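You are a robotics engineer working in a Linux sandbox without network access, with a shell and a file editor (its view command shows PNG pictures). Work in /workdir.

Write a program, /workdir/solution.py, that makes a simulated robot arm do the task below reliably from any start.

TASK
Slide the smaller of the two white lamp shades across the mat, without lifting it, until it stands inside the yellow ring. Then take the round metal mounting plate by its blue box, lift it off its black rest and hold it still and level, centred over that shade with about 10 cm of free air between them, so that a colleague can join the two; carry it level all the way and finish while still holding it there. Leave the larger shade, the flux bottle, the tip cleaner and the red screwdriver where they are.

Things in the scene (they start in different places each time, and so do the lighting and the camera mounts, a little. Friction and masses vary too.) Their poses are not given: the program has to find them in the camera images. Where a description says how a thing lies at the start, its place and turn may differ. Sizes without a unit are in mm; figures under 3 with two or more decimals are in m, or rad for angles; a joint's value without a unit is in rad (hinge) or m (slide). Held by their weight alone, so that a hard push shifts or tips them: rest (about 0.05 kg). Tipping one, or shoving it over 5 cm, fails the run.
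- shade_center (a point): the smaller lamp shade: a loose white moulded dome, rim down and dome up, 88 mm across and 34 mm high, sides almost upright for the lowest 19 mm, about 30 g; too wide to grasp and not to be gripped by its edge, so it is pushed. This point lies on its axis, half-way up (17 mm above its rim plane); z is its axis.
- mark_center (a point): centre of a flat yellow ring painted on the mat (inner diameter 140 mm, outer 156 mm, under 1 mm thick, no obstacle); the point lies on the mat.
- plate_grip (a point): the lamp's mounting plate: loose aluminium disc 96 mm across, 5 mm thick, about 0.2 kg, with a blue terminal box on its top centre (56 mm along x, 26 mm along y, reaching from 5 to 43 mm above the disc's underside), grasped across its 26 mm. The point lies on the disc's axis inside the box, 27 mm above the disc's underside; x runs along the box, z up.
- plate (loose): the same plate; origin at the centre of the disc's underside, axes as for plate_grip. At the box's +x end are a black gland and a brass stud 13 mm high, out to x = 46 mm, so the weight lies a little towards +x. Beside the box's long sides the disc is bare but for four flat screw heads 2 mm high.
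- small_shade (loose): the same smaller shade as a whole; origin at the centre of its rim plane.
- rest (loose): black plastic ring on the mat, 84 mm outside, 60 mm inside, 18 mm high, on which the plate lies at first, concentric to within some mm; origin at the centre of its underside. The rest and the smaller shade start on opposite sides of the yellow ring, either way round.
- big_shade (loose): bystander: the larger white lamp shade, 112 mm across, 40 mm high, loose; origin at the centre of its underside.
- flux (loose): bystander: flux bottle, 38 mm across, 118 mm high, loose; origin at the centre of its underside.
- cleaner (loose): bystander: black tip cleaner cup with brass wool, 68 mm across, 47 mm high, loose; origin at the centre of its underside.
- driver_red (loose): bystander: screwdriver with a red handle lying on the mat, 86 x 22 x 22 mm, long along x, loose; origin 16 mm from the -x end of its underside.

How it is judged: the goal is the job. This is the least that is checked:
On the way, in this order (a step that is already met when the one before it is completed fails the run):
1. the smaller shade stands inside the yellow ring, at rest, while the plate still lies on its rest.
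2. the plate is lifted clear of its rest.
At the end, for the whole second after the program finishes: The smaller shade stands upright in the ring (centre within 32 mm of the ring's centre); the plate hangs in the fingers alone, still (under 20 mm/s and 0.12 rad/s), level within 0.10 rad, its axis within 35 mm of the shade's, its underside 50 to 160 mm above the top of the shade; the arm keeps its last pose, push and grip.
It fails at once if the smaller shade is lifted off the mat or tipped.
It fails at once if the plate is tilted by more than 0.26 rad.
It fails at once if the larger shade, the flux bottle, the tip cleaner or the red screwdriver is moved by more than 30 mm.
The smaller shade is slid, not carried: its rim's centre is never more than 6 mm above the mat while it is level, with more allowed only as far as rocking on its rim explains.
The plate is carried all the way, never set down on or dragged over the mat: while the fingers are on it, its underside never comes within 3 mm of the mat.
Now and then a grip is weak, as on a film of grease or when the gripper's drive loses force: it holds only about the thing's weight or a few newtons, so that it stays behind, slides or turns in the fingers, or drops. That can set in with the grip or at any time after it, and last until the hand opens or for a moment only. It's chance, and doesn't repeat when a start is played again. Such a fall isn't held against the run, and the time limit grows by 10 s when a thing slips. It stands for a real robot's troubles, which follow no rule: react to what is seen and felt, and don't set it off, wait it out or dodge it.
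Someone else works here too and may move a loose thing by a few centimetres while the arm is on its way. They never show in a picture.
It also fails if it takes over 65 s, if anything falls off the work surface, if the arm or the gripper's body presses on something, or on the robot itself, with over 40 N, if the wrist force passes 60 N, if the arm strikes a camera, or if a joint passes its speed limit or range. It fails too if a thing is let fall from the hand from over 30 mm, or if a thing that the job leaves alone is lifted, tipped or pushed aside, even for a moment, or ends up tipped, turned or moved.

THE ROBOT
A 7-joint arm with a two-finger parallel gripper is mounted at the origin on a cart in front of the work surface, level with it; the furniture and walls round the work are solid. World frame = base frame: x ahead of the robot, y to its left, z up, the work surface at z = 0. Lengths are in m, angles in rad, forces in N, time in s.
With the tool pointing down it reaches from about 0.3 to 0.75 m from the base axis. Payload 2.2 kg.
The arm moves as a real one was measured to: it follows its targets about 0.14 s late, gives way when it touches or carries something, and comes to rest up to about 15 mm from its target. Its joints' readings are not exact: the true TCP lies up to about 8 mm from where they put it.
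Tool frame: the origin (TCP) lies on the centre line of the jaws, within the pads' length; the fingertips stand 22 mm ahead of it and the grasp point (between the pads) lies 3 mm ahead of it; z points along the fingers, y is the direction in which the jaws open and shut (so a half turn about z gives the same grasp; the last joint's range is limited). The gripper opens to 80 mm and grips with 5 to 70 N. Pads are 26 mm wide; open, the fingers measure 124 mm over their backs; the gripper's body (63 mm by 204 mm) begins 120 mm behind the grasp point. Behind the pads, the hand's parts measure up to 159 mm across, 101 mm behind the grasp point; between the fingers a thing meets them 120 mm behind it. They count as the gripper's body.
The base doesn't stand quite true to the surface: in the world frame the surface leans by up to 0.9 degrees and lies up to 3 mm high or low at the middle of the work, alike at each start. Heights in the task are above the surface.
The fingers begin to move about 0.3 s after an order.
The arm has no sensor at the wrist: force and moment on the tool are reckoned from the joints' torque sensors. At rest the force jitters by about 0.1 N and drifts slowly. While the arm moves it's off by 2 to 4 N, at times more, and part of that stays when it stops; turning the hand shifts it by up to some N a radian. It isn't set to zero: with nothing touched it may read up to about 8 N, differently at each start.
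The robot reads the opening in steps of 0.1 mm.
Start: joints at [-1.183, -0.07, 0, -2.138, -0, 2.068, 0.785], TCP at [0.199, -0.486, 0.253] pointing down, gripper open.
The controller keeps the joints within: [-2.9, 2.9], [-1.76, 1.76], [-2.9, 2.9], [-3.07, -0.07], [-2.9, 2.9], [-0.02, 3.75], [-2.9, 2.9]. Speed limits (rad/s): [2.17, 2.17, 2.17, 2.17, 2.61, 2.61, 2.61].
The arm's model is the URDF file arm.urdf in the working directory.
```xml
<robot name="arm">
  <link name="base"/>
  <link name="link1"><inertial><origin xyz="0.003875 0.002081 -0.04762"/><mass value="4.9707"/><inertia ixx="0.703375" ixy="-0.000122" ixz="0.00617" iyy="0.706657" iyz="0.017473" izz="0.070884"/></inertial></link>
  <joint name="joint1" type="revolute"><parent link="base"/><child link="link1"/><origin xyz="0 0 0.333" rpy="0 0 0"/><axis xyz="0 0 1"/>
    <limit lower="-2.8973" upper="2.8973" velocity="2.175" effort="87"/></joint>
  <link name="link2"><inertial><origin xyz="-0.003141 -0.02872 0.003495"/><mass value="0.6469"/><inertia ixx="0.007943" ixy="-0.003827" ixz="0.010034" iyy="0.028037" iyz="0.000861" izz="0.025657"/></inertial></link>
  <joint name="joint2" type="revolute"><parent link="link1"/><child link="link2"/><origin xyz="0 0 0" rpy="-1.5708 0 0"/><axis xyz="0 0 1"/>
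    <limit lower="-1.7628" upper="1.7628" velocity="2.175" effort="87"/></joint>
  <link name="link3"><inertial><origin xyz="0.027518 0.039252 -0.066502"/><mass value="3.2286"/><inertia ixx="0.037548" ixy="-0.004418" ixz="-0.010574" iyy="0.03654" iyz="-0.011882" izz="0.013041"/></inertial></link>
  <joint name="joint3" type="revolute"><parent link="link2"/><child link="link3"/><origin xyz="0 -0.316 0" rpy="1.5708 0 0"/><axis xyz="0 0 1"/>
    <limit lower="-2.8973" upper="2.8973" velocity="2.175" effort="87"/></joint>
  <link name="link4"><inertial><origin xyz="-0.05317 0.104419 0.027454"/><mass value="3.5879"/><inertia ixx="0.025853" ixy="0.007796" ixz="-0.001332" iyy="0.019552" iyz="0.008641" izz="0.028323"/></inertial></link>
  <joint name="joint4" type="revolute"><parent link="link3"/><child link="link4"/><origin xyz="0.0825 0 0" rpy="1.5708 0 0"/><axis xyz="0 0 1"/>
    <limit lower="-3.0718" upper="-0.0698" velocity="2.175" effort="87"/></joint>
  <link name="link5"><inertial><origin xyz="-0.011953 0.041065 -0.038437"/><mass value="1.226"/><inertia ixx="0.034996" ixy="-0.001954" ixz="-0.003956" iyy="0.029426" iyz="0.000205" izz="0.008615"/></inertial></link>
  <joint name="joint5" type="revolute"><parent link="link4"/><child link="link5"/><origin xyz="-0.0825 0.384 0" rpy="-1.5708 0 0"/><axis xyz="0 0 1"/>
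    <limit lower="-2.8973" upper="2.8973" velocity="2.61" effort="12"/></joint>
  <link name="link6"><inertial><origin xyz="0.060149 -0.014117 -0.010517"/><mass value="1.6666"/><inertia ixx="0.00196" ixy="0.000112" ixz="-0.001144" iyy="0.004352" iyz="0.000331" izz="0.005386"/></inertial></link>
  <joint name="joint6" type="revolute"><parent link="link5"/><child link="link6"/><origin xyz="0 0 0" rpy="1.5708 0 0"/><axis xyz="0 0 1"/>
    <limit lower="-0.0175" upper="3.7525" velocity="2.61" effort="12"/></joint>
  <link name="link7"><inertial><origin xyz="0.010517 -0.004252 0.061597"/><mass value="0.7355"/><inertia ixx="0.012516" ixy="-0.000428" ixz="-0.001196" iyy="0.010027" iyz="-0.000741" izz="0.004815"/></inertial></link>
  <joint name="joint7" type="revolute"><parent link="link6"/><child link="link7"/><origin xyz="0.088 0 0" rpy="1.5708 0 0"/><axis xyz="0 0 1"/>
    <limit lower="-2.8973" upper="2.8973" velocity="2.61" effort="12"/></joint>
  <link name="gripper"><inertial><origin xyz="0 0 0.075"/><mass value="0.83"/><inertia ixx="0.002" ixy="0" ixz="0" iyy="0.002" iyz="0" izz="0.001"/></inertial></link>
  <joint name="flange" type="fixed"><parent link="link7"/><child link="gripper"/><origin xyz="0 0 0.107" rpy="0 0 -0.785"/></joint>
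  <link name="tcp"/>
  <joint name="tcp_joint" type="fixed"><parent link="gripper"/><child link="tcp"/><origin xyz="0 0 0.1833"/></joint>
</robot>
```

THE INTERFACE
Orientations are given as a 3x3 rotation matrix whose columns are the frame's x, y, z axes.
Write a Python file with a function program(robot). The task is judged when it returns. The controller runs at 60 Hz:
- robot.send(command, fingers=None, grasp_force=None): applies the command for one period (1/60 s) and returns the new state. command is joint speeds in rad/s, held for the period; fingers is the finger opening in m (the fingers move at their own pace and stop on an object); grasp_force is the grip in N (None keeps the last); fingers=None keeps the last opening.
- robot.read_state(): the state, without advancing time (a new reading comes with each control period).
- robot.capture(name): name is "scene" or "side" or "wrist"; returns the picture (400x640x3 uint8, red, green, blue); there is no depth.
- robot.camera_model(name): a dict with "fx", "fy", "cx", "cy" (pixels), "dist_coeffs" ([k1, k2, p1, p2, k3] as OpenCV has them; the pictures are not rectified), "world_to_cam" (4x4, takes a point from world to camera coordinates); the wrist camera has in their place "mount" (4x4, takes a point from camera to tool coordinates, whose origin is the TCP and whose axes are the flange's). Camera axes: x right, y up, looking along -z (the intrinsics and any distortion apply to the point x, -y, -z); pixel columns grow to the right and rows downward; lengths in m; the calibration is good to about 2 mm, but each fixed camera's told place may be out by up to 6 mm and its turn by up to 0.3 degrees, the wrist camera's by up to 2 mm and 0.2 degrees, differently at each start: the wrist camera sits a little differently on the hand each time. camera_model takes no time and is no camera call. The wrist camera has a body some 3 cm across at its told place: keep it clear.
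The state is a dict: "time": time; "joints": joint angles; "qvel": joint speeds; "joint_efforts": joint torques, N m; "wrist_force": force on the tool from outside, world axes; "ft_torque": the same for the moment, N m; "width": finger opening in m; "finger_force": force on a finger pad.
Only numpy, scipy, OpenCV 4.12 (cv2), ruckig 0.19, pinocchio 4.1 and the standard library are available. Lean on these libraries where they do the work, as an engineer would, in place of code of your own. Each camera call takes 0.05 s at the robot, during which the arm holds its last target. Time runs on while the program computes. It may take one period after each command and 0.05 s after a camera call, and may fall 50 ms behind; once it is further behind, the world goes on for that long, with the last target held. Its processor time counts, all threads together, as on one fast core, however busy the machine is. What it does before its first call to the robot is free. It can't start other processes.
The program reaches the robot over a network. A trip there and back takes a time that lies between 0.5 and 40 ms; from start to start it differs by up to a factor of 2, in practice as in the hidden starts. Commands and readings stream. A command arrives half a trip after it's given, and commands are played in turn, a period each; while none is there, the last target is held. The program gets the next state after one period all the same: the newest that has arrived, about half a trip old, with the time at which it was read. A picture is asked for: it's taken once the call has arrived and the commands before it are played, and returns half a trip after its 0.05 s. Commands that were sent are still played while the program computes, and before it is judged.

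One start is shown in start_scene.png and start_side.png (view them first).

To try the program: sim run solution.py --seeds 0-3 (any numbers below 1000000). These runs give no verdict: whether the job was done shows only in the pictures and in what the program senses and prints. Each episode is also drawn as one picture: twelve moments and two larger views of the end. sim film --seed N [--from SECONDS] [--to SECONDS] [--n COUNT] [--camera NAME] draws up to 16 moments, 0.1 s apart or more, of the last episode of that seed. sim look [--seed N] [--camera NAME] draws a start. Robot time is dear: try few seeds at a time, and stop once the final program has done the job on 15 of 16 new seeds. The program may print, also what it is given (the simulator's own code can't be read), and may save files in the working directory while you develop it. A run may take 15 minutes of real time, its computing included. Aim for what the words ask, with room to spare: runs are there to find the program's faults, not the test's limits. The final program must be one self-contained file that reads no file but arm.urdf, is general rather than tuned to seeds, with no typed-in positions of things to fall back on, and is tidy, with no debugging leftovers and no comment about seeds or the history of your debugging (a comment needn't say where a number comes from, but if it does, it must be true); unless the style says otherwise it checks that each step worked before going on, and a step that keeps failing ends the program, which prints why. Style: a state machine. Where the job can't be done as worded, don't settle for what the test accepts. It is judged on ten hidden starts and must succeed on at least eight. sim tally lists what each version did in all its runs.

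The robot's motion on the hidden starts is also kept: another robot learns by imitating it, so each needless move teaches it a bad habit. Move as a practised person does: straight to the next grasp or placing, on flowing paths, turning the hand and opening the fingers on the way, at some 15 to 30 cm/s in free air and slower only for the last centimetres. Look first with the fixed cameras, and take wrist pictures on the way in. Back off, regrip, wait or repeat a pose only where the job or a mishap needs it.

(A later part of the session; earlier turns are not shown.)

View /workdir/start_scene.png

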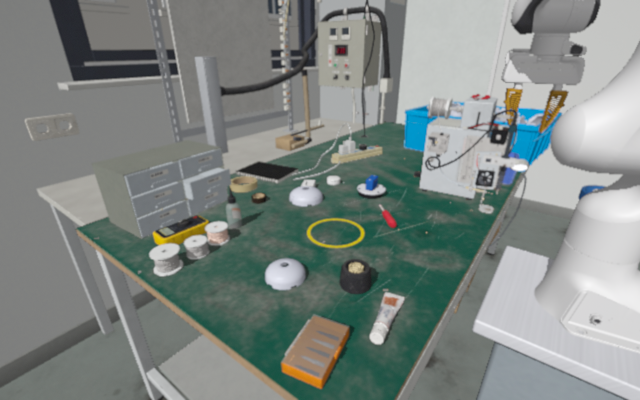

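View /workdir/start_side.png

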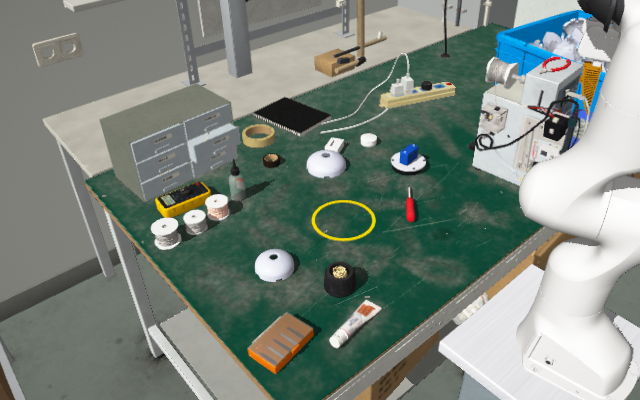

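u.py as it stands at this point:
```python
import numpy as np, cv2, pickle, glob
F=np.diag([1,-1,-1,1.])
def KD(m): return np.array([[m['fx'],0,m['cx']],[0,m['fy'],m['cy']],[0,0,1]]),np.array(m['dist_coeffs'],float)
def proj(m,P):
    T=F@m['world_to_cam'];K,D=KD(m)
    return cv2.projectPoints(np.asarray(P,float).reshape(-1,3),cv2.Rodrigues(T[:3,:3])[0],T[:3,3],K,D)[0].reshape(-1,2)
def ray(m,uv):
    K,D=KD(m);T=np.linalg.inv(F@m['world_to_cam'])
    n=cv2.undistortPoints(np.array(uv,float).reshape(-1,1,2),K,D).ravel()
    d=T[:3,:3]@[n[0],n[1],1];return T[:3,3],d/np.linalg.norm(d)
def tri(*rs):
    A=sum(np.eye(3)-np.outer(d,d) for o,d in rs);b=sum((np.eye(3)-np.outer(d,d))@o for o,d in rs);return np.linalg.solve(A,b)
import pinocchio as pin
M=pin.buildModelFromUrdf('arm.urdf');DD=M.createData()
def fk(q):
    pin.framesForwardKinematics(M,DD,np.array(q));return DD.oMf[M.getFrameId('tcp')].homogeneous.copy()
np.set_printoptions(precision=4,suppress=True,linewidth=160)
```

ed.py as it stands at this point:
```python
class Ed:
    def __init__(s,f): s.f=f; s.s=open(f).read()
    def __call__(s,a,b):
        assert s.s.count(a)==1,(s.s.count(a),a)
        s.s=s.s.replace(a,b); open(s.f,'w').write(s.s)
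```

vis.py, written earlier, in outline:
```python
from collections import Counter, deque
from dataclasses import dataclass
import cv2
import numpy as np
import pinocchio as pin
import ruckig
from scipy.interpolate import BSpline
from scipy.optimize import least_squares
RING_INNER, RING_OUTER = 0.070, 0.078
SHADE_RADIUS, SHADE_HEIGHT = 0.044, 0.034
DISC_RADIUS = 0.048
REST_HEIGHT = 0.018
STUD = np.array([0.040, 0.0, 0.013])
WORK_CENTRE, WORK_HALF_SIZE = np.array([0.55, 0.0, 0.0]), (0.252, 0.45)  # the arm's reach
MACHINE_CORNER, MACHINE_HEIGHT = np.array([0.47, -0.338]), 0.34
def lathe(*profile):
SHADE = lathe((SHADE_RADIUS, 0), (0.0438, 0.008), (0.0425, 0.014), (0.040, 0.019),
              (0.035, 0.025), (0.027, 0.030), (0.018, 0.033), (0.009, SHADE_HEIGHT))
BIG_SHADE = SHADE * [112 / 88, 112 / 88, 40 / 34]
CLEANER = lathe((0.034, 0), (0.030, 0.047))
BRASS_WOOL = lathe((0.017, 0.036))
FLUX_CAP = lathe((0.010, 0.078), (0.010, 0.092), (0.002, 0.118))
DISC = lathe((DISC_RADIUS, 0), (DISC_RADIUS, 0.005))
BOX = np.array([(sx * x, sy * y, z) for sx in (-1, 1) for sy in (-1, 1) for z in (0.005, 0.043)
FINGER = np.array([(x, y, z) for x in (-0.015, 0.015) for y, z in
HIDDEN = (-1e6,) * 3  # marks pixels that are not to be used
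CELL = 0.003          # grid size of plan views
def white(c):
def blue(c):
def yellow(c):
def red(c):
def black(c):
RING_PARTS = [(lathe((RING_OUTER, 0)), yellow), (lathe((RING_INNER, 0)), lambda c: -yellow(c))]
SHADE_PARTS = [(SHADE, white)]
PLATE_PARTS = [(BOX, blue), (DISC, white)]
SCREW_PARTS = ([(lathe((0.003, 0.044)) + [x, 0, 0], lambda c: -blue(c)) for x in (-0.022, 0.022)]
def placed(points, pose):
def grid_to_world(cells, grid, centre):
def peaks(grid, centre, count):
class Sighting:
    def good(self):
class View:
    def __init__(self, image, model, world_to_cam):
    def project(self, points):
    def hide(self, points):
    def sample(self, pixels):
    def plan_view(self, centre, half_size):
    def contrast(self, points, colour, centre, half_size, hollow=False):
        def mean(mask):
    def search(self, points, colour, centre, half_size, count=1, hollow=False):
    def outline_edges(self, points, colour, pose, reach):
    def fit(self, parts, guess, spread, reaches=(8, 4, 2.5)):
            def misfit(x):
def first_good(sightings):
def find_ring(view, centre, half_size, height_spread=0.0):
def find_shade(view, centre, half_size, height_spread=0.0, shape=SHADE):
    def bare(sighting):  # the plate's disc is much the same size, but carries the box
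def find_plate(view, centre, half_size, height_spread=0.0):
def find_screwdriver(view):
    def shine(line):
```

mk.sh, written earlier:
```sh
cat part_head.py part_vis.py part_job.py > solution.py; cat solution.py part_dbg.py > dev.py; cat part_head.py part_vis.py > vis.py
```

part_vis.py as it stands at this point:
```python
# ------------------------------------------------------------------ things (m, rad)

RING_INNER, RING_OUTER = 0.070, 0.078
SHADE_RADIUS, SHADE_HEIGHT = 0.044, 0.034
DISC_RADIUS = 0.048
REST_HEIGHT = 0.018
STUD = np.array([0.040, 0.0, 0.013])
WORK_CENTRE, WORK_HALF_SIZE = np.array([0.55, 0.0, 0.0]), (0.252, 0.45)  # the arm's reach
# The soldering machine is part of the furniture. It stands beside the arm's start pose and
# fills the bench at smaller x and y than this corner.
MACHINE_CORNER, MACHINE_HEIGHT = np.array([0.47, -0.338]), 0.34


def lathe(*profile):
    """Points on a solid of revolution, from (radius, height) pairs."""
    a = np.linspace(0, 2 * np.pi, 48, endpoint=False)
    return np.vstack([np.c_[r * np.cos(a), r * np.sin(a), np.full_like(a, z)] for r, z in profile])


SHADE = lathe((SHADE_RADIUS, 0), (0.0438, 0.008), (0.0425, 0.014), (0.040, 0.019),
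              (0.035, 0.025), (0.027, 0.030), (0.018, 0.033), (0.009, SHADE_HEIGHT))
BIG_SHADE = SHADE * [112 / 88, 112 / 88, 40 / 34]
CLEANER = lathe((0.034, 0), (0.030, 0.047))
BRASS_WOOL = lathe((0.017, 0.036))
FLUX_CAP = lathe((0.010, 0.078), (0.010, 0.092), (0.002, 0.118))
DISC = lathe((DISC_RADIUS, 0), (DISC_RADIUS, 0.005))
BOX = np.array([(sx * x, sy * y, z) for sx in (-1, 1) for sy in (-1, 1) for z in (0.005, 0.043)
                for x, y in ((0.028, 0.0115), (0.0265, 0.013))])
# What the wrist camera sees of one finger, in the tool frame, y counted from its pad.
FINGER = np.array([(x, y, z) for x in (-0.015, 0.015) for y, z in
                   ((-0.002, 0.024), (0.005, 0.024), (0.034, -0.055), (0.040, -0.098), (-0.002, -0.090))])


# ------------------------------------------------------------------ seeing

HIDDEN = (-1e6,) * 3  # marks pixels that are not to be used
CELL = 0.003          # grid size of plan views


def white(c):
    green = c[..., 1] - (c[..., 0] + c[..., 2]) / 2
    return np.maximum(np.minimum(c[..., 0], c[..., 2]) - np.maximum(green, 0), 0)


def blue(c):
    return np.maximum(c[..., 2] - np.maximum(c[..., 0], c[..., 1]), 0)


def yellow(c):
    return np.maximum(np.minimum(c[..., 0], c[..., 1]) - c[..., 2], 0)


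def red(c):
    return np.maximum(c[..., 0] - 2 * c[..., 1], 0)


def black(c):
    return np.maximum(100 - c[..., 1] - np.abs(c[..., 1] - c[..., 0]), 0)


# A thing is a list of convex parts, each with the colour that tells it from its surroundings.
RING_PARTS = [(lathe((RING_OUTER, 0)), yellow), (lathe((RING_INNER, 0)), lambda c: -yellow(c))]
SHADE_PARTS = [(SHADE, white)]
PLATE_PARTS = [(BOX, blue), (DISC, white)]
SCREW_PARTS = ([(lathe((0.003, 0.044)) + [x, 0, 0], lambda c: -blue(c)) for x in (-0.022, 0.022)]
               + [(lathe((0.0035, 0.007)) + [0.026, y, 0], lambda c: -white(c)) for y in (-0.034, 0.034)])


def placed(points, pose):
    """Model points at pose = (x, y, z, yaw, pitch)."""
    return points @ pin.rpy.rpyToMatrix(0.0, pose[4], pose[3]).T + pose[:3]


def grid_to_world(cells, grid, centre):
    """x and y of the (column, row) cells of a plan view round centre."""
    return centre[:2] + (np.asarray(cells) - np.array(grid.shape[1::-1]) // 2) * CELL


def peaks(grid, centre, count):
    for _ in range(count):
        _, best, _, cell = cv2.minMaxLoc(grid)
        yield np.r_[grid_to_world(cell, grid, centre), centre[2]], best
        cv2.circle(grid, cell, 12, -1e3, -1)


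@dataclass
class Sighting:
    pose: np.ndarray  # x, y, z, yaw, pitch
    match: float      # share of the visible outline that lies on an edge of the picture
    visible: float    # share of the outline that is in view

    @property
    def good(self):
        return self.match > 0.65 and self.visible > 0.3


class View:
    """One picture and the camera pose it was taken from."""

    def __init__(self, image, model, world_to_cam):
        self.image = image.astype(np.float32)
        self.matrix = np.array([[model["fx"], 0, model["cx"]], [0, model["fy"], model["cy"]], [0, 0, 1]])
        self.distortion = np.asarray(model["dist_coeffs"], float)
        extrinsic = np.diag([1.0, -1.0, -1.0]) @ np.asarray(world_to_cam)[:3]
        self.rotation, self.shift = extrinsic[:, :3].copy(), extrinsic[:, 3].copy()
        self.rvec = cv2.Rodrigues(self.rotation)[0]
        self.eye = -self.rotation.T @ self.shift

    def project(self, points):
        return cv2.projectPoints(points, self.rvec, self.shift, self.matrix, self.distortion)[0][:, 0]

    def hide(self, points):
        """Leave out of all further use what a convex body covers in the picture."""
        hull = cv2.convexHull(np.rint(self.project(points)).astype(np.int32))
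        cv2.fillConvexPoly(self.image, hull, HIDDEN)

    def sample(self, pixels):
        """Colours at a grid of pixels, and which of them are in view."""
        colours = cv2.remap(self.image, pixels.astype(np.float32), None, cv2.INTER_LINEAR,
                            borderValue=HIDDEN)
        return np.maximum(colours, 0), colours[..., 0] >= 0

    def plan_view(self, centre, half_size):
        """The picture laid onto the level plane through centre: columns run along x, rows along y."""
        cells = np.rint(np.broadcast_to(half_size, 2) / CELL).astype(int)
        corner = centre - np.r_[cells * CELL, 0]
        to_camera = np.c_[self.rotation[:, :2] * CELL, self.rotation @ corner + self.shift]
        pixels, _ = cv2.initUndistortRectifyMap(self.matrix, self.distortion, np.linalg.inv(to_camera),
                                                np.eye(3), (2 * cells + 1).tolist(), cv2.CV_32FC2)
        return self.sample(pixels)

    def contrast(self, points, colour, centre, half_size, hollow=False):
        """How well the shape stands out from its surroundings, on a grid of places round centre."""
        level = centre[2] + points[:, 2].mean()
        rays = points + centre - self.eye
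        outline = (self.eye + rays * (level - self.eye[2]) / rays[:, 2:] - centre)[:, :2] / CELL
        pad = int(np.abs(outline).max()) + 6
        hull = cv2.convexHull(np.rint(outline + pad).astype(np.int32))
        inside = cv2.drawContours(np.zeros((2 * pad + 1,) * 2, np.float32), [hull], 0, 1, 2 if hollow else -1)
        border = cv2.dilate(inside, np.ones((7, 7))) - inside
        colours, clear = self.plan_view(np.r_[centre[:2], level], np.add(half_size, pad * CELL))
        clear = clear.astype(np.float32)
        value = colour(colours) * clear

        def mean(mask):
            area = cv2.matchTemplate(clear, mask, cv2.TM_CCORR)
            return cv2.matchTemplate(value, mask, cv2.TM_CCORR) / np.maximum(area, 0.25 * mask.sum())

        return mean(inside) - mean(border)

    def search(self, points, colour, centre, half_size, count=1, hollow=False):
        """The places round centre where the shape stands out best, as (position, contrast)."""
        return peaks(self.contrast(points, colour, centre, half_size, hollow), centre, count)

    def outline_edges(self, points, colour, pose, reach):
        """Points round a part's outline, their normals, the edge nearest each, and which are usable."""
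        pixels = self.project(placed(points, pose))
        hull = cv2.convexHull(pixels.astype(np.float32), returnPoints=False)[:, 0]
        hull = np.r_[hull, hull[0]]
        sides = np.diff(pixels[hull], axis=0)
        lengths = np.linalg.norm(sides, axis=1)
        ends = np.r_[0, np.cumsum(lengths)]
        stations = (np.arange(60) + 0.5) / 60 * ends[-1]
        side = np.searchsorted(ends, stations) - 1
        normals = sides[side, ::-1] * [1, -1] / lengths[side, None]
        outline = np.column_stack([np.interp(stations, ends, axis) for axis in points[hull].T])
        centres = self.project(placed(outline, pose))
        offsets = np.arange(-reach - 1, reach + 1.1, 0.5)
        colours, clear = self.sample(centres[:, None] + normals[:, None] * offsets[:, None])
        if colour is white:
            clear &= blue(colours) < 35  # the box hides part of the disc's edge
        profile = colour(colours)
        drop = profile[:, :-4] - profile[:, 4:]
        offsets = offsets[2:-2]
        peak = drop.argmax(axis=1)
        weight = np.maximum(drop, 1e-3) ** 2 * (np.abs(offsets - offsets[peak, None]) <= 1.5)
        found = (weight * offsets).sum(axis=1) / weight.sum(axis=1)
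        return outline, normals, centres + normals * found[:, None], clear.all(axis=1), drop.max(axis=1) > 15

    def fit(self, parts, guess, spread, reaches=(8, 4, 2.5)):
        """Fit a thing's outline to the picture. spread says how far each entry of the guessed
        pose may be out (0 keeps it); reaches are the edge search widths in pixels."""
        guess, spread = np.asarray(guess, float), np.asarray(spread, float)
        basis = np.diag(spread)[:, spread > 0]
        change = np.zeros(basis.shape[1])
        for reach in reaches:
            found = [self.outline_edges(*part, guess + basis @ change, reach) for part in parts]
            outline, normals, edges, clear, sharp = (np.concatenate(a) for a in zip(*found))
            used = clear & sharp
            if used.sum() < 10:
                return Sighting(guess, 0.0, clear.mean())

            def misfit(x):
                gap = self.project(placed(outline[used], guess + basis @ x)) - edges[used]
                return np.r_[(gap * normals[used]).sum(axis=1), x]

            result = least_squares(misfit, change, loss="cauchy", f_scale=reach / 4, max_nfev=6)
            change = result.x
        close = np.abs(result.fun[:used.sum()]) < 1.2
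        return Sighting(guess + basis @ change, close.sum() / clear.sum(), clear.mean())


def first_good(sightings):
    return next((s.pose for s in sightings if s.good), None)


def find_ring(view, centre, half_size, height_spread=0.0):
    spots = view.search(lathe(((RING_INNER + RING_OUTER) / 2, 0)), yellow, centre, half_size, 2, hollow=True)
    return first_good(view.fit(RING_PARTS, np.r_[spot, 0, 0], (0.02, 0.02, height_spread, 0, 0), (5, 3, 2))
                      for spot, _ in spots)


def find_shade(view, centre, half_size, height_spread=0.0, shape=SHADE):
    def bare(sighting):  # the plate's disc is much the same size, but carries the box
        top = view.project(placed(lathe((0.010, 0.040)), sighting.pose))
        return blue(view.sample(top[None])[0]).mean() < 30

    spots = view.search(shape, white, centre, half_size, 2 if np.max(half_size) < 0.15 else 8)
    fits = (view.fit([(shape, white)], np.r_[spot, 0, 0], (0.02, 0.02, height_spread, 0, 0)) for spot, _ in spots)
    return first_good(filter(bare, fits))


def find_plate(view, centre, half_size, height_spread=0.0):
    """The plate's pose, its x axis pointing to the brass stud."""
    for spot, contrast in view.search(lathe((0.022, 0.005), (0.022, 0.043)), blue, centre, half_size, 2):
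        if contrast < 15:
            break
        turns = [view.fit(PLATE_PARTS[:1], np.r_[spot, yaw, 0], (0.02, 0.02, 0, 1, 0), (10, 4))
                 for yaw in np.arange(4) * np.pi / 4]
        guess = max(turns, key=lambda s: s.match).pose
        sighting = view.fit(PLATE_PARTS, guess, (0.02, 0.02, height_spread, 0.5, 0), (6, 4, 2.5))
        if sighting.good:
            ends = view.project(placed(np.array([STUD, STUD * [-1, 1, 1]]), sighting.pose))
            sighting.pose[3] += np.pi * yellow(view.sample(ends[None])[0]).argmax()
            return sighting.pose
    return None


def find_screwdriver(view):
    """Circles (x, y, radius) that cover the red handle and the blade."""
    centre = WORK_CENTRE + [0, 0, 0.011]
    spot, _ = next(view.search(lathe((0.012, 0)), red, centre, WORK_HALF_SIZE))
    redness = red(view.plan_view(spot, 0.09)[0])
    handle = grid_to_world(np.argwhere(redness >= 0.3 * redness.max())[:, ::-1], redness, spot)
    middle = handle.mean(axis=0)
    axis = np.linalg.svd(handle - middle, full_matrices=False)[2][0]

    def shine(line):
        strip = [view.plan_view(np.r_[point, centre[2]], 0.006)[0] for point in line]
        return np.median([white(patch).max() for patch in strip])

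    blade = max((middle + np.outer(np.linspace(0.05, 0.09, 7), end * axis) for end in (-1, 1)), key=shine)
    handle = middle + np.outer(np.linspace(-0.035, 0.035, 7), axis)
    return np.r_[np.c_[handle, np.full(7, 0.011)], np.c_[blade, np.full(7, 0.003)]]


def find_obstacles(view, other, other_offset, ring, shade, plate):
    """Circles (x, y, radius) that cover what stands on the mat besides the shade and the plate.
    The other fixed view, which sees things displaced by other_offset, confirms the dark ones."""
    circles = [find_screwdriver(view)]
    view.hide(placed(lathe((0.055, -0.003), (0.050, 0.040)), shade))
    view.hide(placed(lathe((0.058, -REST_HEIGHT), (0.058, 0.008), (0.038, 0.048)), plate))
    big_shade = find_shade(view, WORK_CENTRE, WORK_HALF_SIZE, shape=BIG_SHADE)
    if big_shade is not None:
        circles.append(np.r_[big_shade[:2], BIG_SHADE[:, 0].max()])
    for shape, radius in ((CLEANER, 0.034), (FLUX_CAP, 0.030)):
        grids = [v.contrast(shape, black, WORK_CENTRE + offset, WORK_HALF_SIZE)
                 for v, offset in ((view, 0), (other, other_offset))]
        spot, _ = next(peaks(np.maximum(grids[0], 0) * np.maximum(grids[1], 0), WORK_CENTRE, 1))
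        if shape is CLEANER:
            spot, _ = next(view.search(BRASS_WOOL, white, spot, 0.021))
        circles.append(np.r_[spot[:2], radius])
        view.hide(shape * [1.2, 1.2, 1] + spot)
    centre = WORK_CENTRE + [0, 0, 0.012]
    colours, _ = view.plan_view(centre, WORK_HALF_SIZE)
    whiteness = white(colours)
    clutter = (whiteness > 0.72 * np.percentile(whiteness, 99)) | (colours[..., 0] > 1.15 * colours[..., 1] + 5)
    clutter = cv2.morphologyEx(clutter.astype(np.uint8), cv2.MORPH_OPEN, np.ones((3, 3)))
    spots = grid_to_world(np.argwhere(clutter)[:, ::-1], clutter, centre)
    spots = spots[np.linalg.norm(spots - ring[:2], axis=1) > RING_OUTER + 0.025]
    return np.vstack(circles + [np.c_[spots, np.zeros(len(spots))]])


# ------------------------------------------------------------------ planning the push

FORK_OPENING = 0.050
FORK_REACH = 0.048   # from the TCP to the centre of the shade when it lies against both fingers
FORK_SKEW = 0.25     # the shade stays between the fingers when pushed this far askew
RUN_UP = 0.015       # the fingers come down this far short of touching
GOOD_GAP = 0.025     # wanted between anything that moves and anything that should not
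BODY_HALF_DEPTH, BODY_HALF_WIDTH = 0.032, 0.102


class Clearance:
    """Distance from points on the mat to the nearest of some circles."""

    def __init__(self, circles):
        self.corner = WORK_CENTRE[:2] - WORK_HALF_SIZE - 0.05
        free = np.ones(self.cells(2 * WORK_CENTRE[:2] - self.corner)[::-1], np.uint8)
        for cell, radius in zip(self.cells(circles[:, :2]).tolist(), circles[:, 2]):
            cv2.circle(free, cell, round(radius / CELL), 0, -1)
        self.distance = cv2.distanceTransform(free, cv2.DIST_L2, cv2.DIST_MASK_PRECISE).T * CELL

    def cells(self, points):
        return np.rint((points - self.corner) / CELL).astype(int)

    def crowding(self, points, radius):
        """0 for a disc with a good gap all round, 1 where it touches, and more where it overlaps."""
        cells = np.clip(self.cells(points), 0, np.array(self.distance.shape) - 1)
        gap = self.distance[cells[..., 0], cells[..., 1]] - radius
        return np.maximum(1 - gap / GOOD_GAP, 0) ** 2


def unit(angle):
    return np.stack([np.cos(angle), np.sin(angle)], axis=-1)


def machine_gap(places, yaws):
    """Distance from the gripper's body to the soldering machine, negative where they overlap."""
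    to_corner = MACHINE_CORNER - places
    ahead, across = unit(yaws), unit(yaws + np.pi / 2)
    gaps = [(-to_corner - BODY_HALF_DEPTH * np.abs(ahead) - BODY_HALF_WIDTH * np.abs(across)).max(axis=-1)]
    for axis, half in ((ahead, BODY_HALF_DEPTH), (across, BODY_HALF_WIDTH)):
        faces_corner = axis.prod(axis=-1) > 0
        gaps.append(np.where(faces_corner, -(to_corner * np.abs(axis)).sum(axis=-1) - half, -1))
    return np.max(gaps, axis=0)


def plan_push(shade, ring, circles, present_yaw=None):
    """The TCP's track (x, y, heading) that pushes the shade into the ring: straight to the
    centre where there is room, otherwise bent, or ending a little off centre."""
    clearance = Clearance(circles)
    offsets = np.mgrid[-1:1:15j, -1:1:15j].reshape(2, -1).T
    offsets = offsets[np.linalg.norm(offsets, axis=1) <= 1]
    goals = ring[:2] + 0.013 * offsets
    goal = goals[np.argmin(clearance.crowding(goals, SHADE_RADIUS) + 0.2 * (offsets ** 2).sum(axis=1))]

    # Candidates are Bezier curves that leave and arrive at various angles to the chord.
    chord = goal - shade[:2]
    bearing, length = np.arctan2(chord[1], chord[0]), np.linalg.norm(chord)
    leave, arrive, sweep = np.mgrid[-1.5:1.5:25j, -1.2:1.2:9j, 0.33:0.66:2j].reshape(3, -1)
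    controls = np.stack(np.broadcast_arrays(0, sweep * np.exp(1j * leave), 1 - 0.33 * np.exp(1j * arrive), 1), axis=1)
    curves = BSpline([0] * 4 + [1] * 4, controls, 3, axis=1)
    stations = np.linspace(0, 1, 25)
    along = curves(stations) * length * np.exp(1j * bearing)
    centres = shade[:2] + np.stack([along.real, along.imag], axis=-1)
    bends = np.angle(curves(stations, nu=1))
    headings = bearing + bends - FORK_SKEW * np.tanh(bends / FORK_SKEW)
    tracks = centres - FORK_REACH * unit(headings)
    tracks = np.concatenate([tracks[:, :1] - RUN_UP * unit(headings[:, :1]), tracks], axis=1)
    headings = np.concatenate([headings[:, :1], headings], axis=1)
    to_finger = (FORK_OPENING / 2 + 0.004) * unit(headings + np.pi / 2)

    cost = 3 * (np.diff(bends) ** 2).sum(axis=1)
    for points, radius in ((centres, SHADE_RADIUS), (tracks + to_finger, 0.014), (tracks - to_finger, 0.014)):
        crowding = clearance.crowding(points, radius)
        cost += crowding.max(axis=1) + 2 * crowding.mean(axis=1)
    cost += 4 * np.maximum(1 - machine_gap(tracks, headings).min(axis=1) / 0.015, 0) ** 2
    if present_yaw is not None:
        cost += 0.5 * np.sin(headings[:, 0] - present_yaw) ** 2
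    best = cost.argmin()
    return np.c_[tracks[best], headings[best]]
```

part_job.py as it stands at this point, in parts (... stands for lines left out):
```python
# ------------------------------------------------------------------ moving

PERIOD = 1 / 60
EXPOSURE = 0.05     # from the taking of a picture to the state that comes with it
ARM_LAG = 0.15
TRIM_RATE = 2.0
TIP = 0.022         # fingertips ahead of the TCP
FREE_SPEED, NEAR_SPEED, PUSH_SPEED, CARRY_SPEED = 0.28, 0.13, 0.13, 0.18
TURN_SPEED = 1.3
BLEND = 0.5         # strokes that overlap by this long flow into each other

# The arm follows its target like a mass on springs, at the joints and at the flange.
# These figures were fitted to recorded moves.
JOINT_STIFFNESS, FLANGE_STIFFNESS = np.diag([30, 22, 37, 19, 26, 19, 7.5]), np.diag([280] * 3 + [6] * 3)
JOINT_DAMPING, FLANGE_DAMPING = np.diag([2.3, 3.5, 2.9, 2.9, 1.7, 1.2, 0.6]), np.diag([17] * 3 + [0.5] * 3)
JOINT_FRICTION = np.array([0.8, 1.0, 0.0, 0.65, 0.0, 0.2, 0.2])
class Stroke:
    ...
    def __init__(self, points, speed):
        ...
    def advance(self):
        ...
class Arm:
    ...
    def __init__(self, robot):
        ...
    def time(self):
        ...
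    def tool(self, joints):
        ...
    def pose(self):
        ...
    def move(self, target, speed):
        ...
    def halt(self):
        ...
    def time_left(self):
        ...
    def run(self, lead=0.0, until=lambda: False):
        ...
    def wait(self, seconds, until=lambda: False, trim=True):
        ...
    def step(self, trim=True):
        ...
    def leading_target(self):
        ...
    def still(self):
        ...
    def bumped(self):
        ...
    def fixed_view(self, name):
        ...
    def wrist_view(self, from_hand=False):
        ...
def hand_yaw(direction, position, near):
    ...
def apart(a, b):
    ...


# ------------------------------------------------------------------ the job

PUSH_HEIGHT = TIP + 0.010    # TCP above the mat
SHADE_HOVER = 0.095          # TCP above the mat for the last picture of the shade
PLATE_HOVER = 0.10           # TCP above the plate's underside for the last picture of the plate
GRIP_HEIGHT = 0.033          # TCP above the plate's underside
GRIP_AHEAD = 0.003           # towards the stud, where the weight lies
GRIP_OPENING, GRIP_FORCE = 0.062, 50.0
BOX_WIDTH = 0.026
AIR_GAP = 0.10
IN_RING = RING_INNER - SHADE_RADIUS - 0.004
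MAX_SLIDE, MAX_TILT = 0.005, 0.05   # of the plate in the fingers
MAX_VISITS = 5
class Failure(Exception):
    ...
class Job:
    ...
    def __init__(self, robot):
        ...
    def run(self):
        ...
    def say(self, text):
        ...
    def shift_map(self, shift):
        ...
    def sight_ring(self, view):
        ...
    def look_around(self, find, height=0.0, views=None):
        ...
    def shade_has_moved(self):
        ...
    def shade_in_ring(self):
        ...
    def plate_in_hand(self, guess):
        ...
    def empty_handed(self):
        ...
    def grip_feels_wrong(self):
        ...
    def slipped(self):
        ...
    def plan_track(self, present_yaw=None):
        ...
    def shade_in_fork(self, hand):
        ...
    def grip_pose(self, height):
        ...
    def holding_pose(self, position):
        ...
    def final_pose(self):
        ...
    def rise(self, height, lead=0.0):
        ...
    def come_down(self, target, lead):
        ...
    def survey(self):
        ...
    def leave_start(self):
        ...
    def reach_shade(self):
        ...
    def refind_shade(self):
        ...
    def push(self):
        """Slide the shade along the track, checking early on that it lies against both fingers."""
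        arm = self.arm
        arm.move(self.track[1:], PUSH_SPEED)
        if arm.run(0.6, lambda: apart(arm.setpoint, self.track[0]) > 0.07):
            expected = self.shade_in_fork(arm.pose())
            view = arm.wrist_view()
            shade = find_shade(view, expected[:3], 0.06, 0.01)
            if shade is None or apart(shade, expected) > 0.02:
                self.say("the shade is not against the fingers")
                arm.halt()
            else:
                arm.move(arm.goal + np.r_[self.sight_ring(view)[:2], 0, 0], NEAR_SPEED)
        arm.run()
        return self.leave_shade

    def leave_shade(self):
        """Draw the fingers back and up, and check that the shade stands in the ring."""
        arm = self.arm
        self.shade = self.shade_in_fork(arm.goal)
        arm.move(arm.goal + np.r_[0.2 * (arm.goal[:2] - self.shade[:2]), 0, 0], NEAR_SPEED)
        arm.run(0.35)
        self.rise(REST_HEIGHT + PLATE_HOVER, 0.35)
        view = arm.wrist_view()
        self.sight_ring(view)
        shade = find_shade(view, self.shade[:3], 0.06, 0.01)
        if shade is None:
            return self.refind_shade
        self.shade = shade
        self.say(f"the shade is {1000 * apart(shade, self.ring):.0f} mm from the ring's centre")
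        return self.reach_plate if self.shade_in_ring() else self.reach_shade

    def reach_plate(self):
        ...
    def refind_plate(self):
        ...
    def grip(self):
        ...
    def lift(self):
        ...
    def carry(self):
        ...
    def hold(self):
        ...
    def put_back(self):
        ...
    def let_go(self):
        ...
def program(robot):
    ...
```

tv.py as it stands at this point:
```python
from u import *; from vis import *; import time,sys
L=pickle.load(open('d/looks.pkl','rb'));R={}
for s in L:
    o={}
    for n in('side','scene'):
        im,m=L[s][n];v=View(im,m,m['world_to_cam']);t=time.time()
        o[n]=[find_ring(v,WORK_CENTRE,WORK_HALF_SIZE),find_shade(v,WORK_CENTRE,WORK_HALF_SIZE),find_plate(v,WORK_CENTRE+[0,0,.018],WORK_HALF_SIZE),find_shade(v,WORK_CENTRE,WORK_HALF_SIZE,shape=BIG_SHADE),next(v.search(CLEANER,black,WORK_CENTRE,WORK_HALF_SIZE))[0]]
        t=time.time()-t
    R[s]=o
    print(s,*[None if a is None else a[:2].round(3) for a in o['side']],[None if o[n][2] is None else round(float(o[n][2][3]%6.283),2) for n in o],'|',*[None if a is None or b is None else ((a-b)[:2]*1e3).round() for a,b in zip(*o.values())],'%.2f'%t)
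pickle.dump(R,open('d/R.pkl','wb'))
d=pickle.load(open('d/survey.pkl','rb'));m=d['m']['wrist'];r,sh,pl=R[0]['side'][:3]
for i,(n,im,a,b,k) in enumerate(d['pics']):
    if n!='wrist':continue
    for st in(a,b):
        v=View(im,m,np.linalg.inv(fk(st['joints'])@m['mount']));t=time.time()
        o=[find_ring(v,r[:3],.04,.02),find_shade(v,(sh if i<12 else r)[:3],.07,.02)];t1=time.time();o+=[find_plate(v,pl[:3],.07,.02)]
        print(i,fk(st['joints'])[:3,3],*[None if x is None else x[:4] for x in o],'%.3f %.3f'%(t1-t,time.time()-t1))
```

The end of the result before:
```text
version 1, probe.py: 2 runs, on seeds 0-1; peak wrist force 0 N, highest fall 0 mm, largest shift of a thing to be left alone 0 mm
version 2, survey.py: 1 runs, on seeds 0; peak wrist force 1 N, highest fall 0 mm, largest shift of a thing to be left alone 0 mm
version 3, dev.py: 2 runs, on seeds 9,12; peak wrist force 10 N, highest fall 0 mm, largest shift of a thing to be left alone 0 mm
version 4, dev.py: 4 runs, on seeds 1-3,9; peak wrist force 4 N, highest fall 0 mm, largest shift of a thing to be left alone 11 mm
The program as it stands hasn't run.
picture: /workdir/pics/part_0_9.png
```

```bash
cd /workdir; cat > df.py <<'E'
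from u import *;import sys
o=[]
for t in sys.argv[1:]:
    p=[x[1] for x in pickle.load(open('d/r%s.pkl'%t,'rb'))['pics'] if x[0]=='side']
    o.append(cv2.resize(np.dstack([p[-1][...,0],p[-1][...,0],p[0][...,0]])[110:310,180:480],None,fx=3,fy=3,interpolation=2))
cv2.imwrite('m.png',np.vstack([np.hstack(o[i:i+2]) for i in range(0,len(o),2)]))
E
python3 df.py 420105 408464 442922 410478
```

View /workdir/m.png

View /workdir/pics/part_0_9.png

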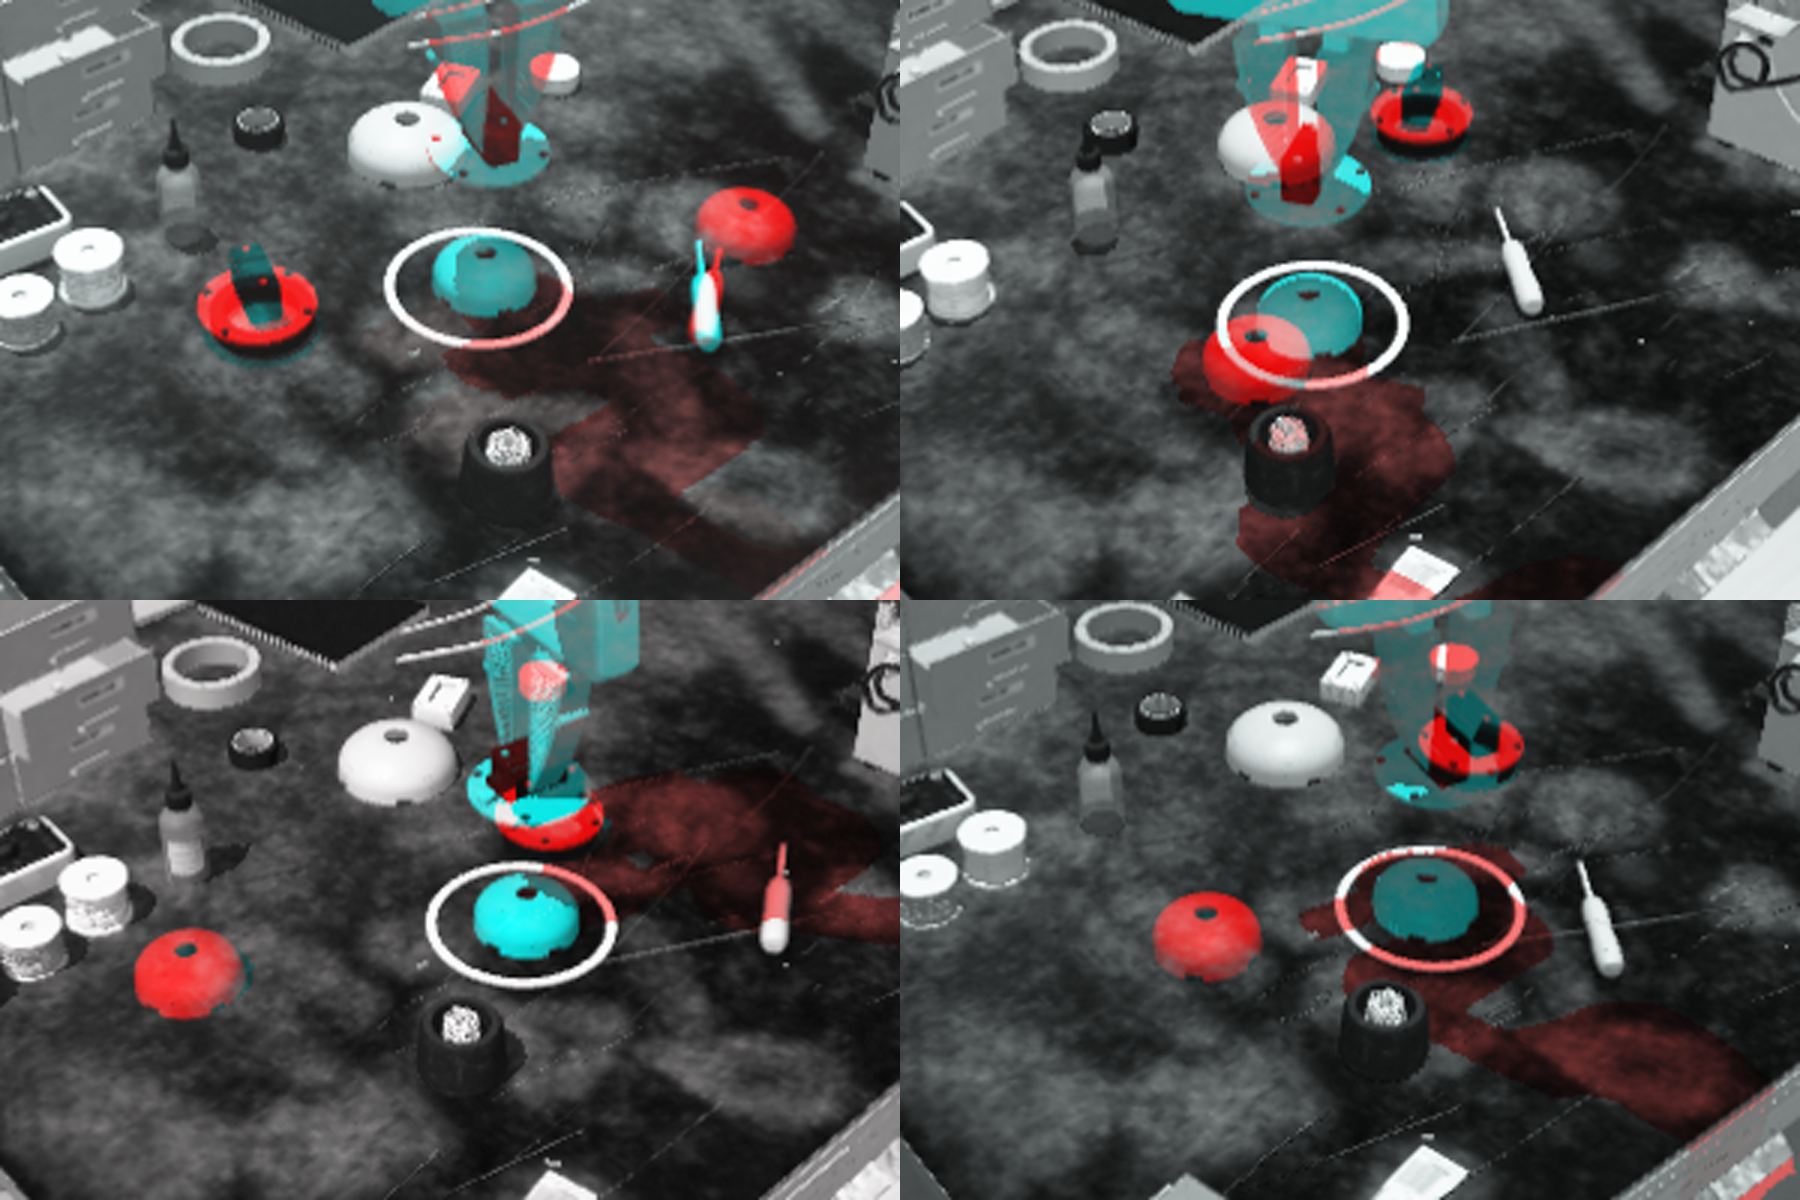

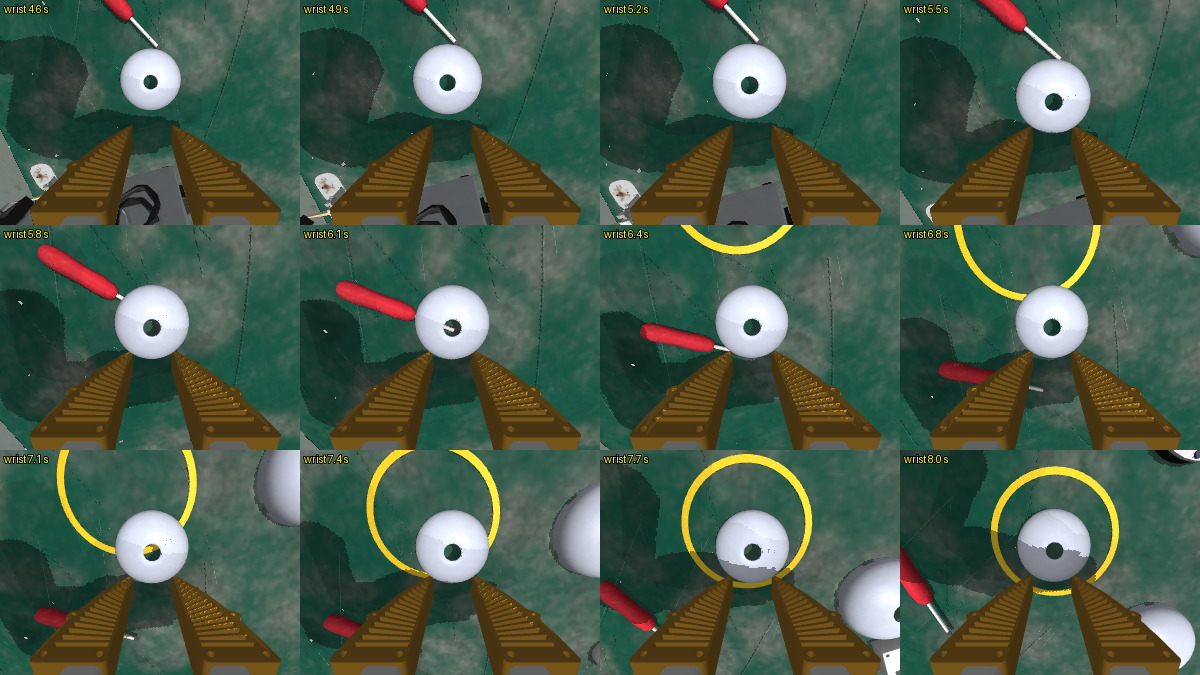

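```bash
cd /workdir; python3 - <<'E'
from ed import Ed
rep=Ed('part_vis.py')
rep('''    clearance = Clearance(circles)
''','''    thin = circles[:, 2] == BLADE_RADIUS
    clearance, blade = Clearance(circles[~thin]), Clearance(circles[thin])
''')
rep('''    goal = goals[np.argmin(clearance.crowding(goals, SHADE_RADIUS) + 0.2 * (offsets ** 2).sum(axis=1))]
''','''    crowding = clearance.crowding(goals, SHADE_RADIUS) + 0.3 * blade.crowding(goals, SHADE_RADIUS)
    goal = goals[np.argmin(crowding + 0.2 * (offsets ** 2).sum(axis=1))]
''')
rep('''    # Candidates are Bezier curves that leave and arrive at various angles to the chord.
''','''    # Candidates are Bezier curves that leave and arrive at various angles to the chord,
    # with the hand turned a little less, or a little more, than the curve.
''')
rep("leave, arrive, sweep = np.mgrid[-1.5:1.5:25j, -1.2:1.2:9j, 0.33:0.66:2j].reshape(3, -1)","leave, arrive, sweep, skew = np.mgrid[-1.65:1.65:23j, -1.2:1.2:7j, 0.33:1:3j, -1:1:2j].reshape(4, -1)")
rep("bends - FORK_SKEW * np.tanh","bends + skew[:, None] * FORK_SKEW * np.tanh")
rep("cost = 3 * (np.diff(bends) ** 2).sum(axis=1)","cost = 2 * (np.diff(bends) ** 2 + np.diff(headings) ** 2).sum(axis=1) + 0.01 * sweep")
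rep('''        crowding = clearance.crowding(points, radius)
        cost += crowding.max(axis=1) + 2 * crowding.mean(axis=1)
    cost += 4 *''','''        for weight, crowding in ((3, clearance.crowding(points, radius)), (0.7, blade.crowding(points, radius))):
            cost += weight * (crowding.max(axis=1) + 2 * crowding.mean(axis=1))
    cost += 6 *''')
rep("np.full(7, 0.003)","np.full(7, BLADE_RADIUS)")
rep("REST_HEIGHT = 0.018\n","REST_HEIGHT = 0.018\nBLADE_RADIUS = 0.003\n")
rep("GOOD_GAP = 0.025","GOOD_GAP = 0.024")
rep('''.argmax()
            return sighting.pose
''','''.argmax()
            if height_spread:  # close enough for the screws to tell the height better
                sighting = view.fit(PLATE_PARTS + SCREW_PARTS, sighting.pose, (0.01, 0.01, 0.01, 0.1, 0), (3, 2))
            return sighting.pose
''')
rep=Ed('part_job.py')
rep("0.28, 0.13, 0.13, 0.18","0.28, 0.16, 0.13, 0.20")
rep("GRIP_HEIGHT = 0.033","GRIP_HEIGHT = 0.034")
rep('''        arm.run()
        return self.leave_shade''','''        arm.run(0.12)
        return self.leave_shade''')
rep('''0.2 * (arm.goal[:2] - self.shade[:2]), 0, 0], NEAR_SPEED)
        arm.run(0.35)
        self.rise(REST_HEIGHT + PLATE_HOVER, 0.35)''','''0.2 * (arm.goal[:2] - self.shade[:2]), 0, 0], NEAR_SPEED)
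        arm.wait(0.1)
        self.rise(REST_HEIGHT + PLATE_HOVER, 0.4)''')
E
sh mk.sh; cat > mc.py <<'E'
from u import *; from vis import *; import time
L=pickle.load(open('d/looks.pkl','rb'));rng=np.random.default_rng(0);G=[];ims=[];T=[]
for s in L:
    v,w=[View(im,m,m['world_to_cam']) for im,m in (L[s]['side'],L[s]['scene'])]
    r,r2,sh,pl=find_ring(v,WORK_CENTRE,WORK_HALF_SIZE),find_ring(w,WORK_CENTRE,WORK_HALF_SIZE),find_shade(v,WORK_CENTRE,WORK_HALF_SIZE),find_plate(v,WORK_CENTRE+[0,0,.018],WORK_HALF_SIZE)
    ob=np.vstack([find_obstacles(v,w,(r2-r)[:3],r,sh,pl),np.r_[pl[:2],.048]]);o=np.array([.01,-.018]);ob[:,:2]+=o;r=r[:2]+o;thin=ob[:,2]==.003
    for k in range(7):
        p=sh[:2]+o+(k>0)*.027*unit(k*1.047+s)
        if s==9 and k==1:p=np.array([.458,-.227])
        gap=lambda P,rad,O:(np.linalg.norm(P[:,None]-O[:,:2],axis=2)-O[:,2]-rad).min()
        if gap(p[None],.044,ob[~thin])<.003:continue
        t=time.time();tr=plan_push(p,r,ob);T.append(time.time()-t);c=(tr[:,:2]+.048*unit(tr[:,2]))[1:];n=.029*unit(tr[:,2]+np.pi/2);f=np.r_[tr[:,:2]+n,tr[:,:2]-n]
        g=np.array([gap(c,.044,ob[~thin]),gap(f,.014,ob[~thin]),machine_gap(tr[:,:2],tr[:,2]).min(),gap(c,.044,ob[thin])]);G.append(np.r_[g,np.abs(np.diff(tr[:,2])).sum()])
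        if g[:3].min()<.008 or G[-1][4]>1.8 or g[3]<-.005 or(s==9 and k==1):
            print(s,k,p,(g*1e3).round(),np.degrees(tr[[0,12,-1],2]).round())
            im=np.zeros((400,260,3),'u1');px=lambda a:tuple(((a[:2]-[.28,-.4])/.002).astype(int).tolist())
            for x in ob:cv2.circle(im,px(x),int(x[2]/.002),(255,0,255),-1)
            for x in c[::3]:cv2.circle(im,px(x),22,(255,255,0))
            for x in f:cv2.circle(im,px(x),2,(0,160,255))
            cv2.rectangle(im,(0,0),px(MACHINE_CORNER),(99,99,99),-1);cv2.putText(im,f'{s} {k}',(150,20),0,.6,(0,0,255));ims.append(im)
G=np.array(G);print(len(G),(G[:,:4]<0).mean(0),(G[:,:4]<.008).mean(0),np.percentile(G[:,4],[50,75,90,97]),np.mean(T))
ims=ims[:32];ims+=[ims[0]*0]*(-len(ims)%8);cv2.imwrite('m.png',np.vstack([np.hstack(ims[i:i+8]) for i in range(0,len(ims),8)]))
for tag,i,p in(('408464',5,[.673,-.2]),('420105',6,[.65,.18]),('442922',6,[.593,-.096]),('410478',6,[.638,-.165])):
    d=pickle.load(open(f'd/r{tag}.pkl','rb'));m=d['m']['wrist'];n,im,a,b=d['pics'][i];Tt=fk(a['joints']*.85+.15*b['joints']);v=View(im,m,np.linalg.inv(Tt@m['mount']))
    for e in(-1,1):v.hide(((FINGER+[0,a['width']/2,0])*[1,e,1])@Tt[:3,:3].T+Tt[:3,3])
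    t=time.time();print(find_plate(v,np.r_[p,.023],.09,.01),time.time()-t,fk(d['pics'][i+2][2]['joints'])[2,3])
E
python3 mc.py
```

View /workdir/m.png

```text
Traceback (most recent call last):
  File "/workdir/mc.py", line 12, in <module>
    t=time.time();tr=plan_push(p,r,ob);T.append(time.time()-t);c=(tr[:,:2]+.048*unit(tr[:,2]))[1:];n=.029*unit(tr[:,2]+np.pi/2);f=np.r_[tr[:,:2]+n,tr[:,:2]-n]
                     ~~~~~~~~~^^^^^^^^
  File "/workdir/vis.py", line 378, in plan_push
    cost = 2 * (np.diff(bends) ** 2 + np.diff(headings) ** 2).sum(axis=1) + 0.01 * sweep
                ~~~~~~~~~~~~~~~~~~~~^~~~~~~~~~~~~~~~~~~~~~~~
ValueError: operands could not be broadcast together with shapes (966,24) (966,25)
```

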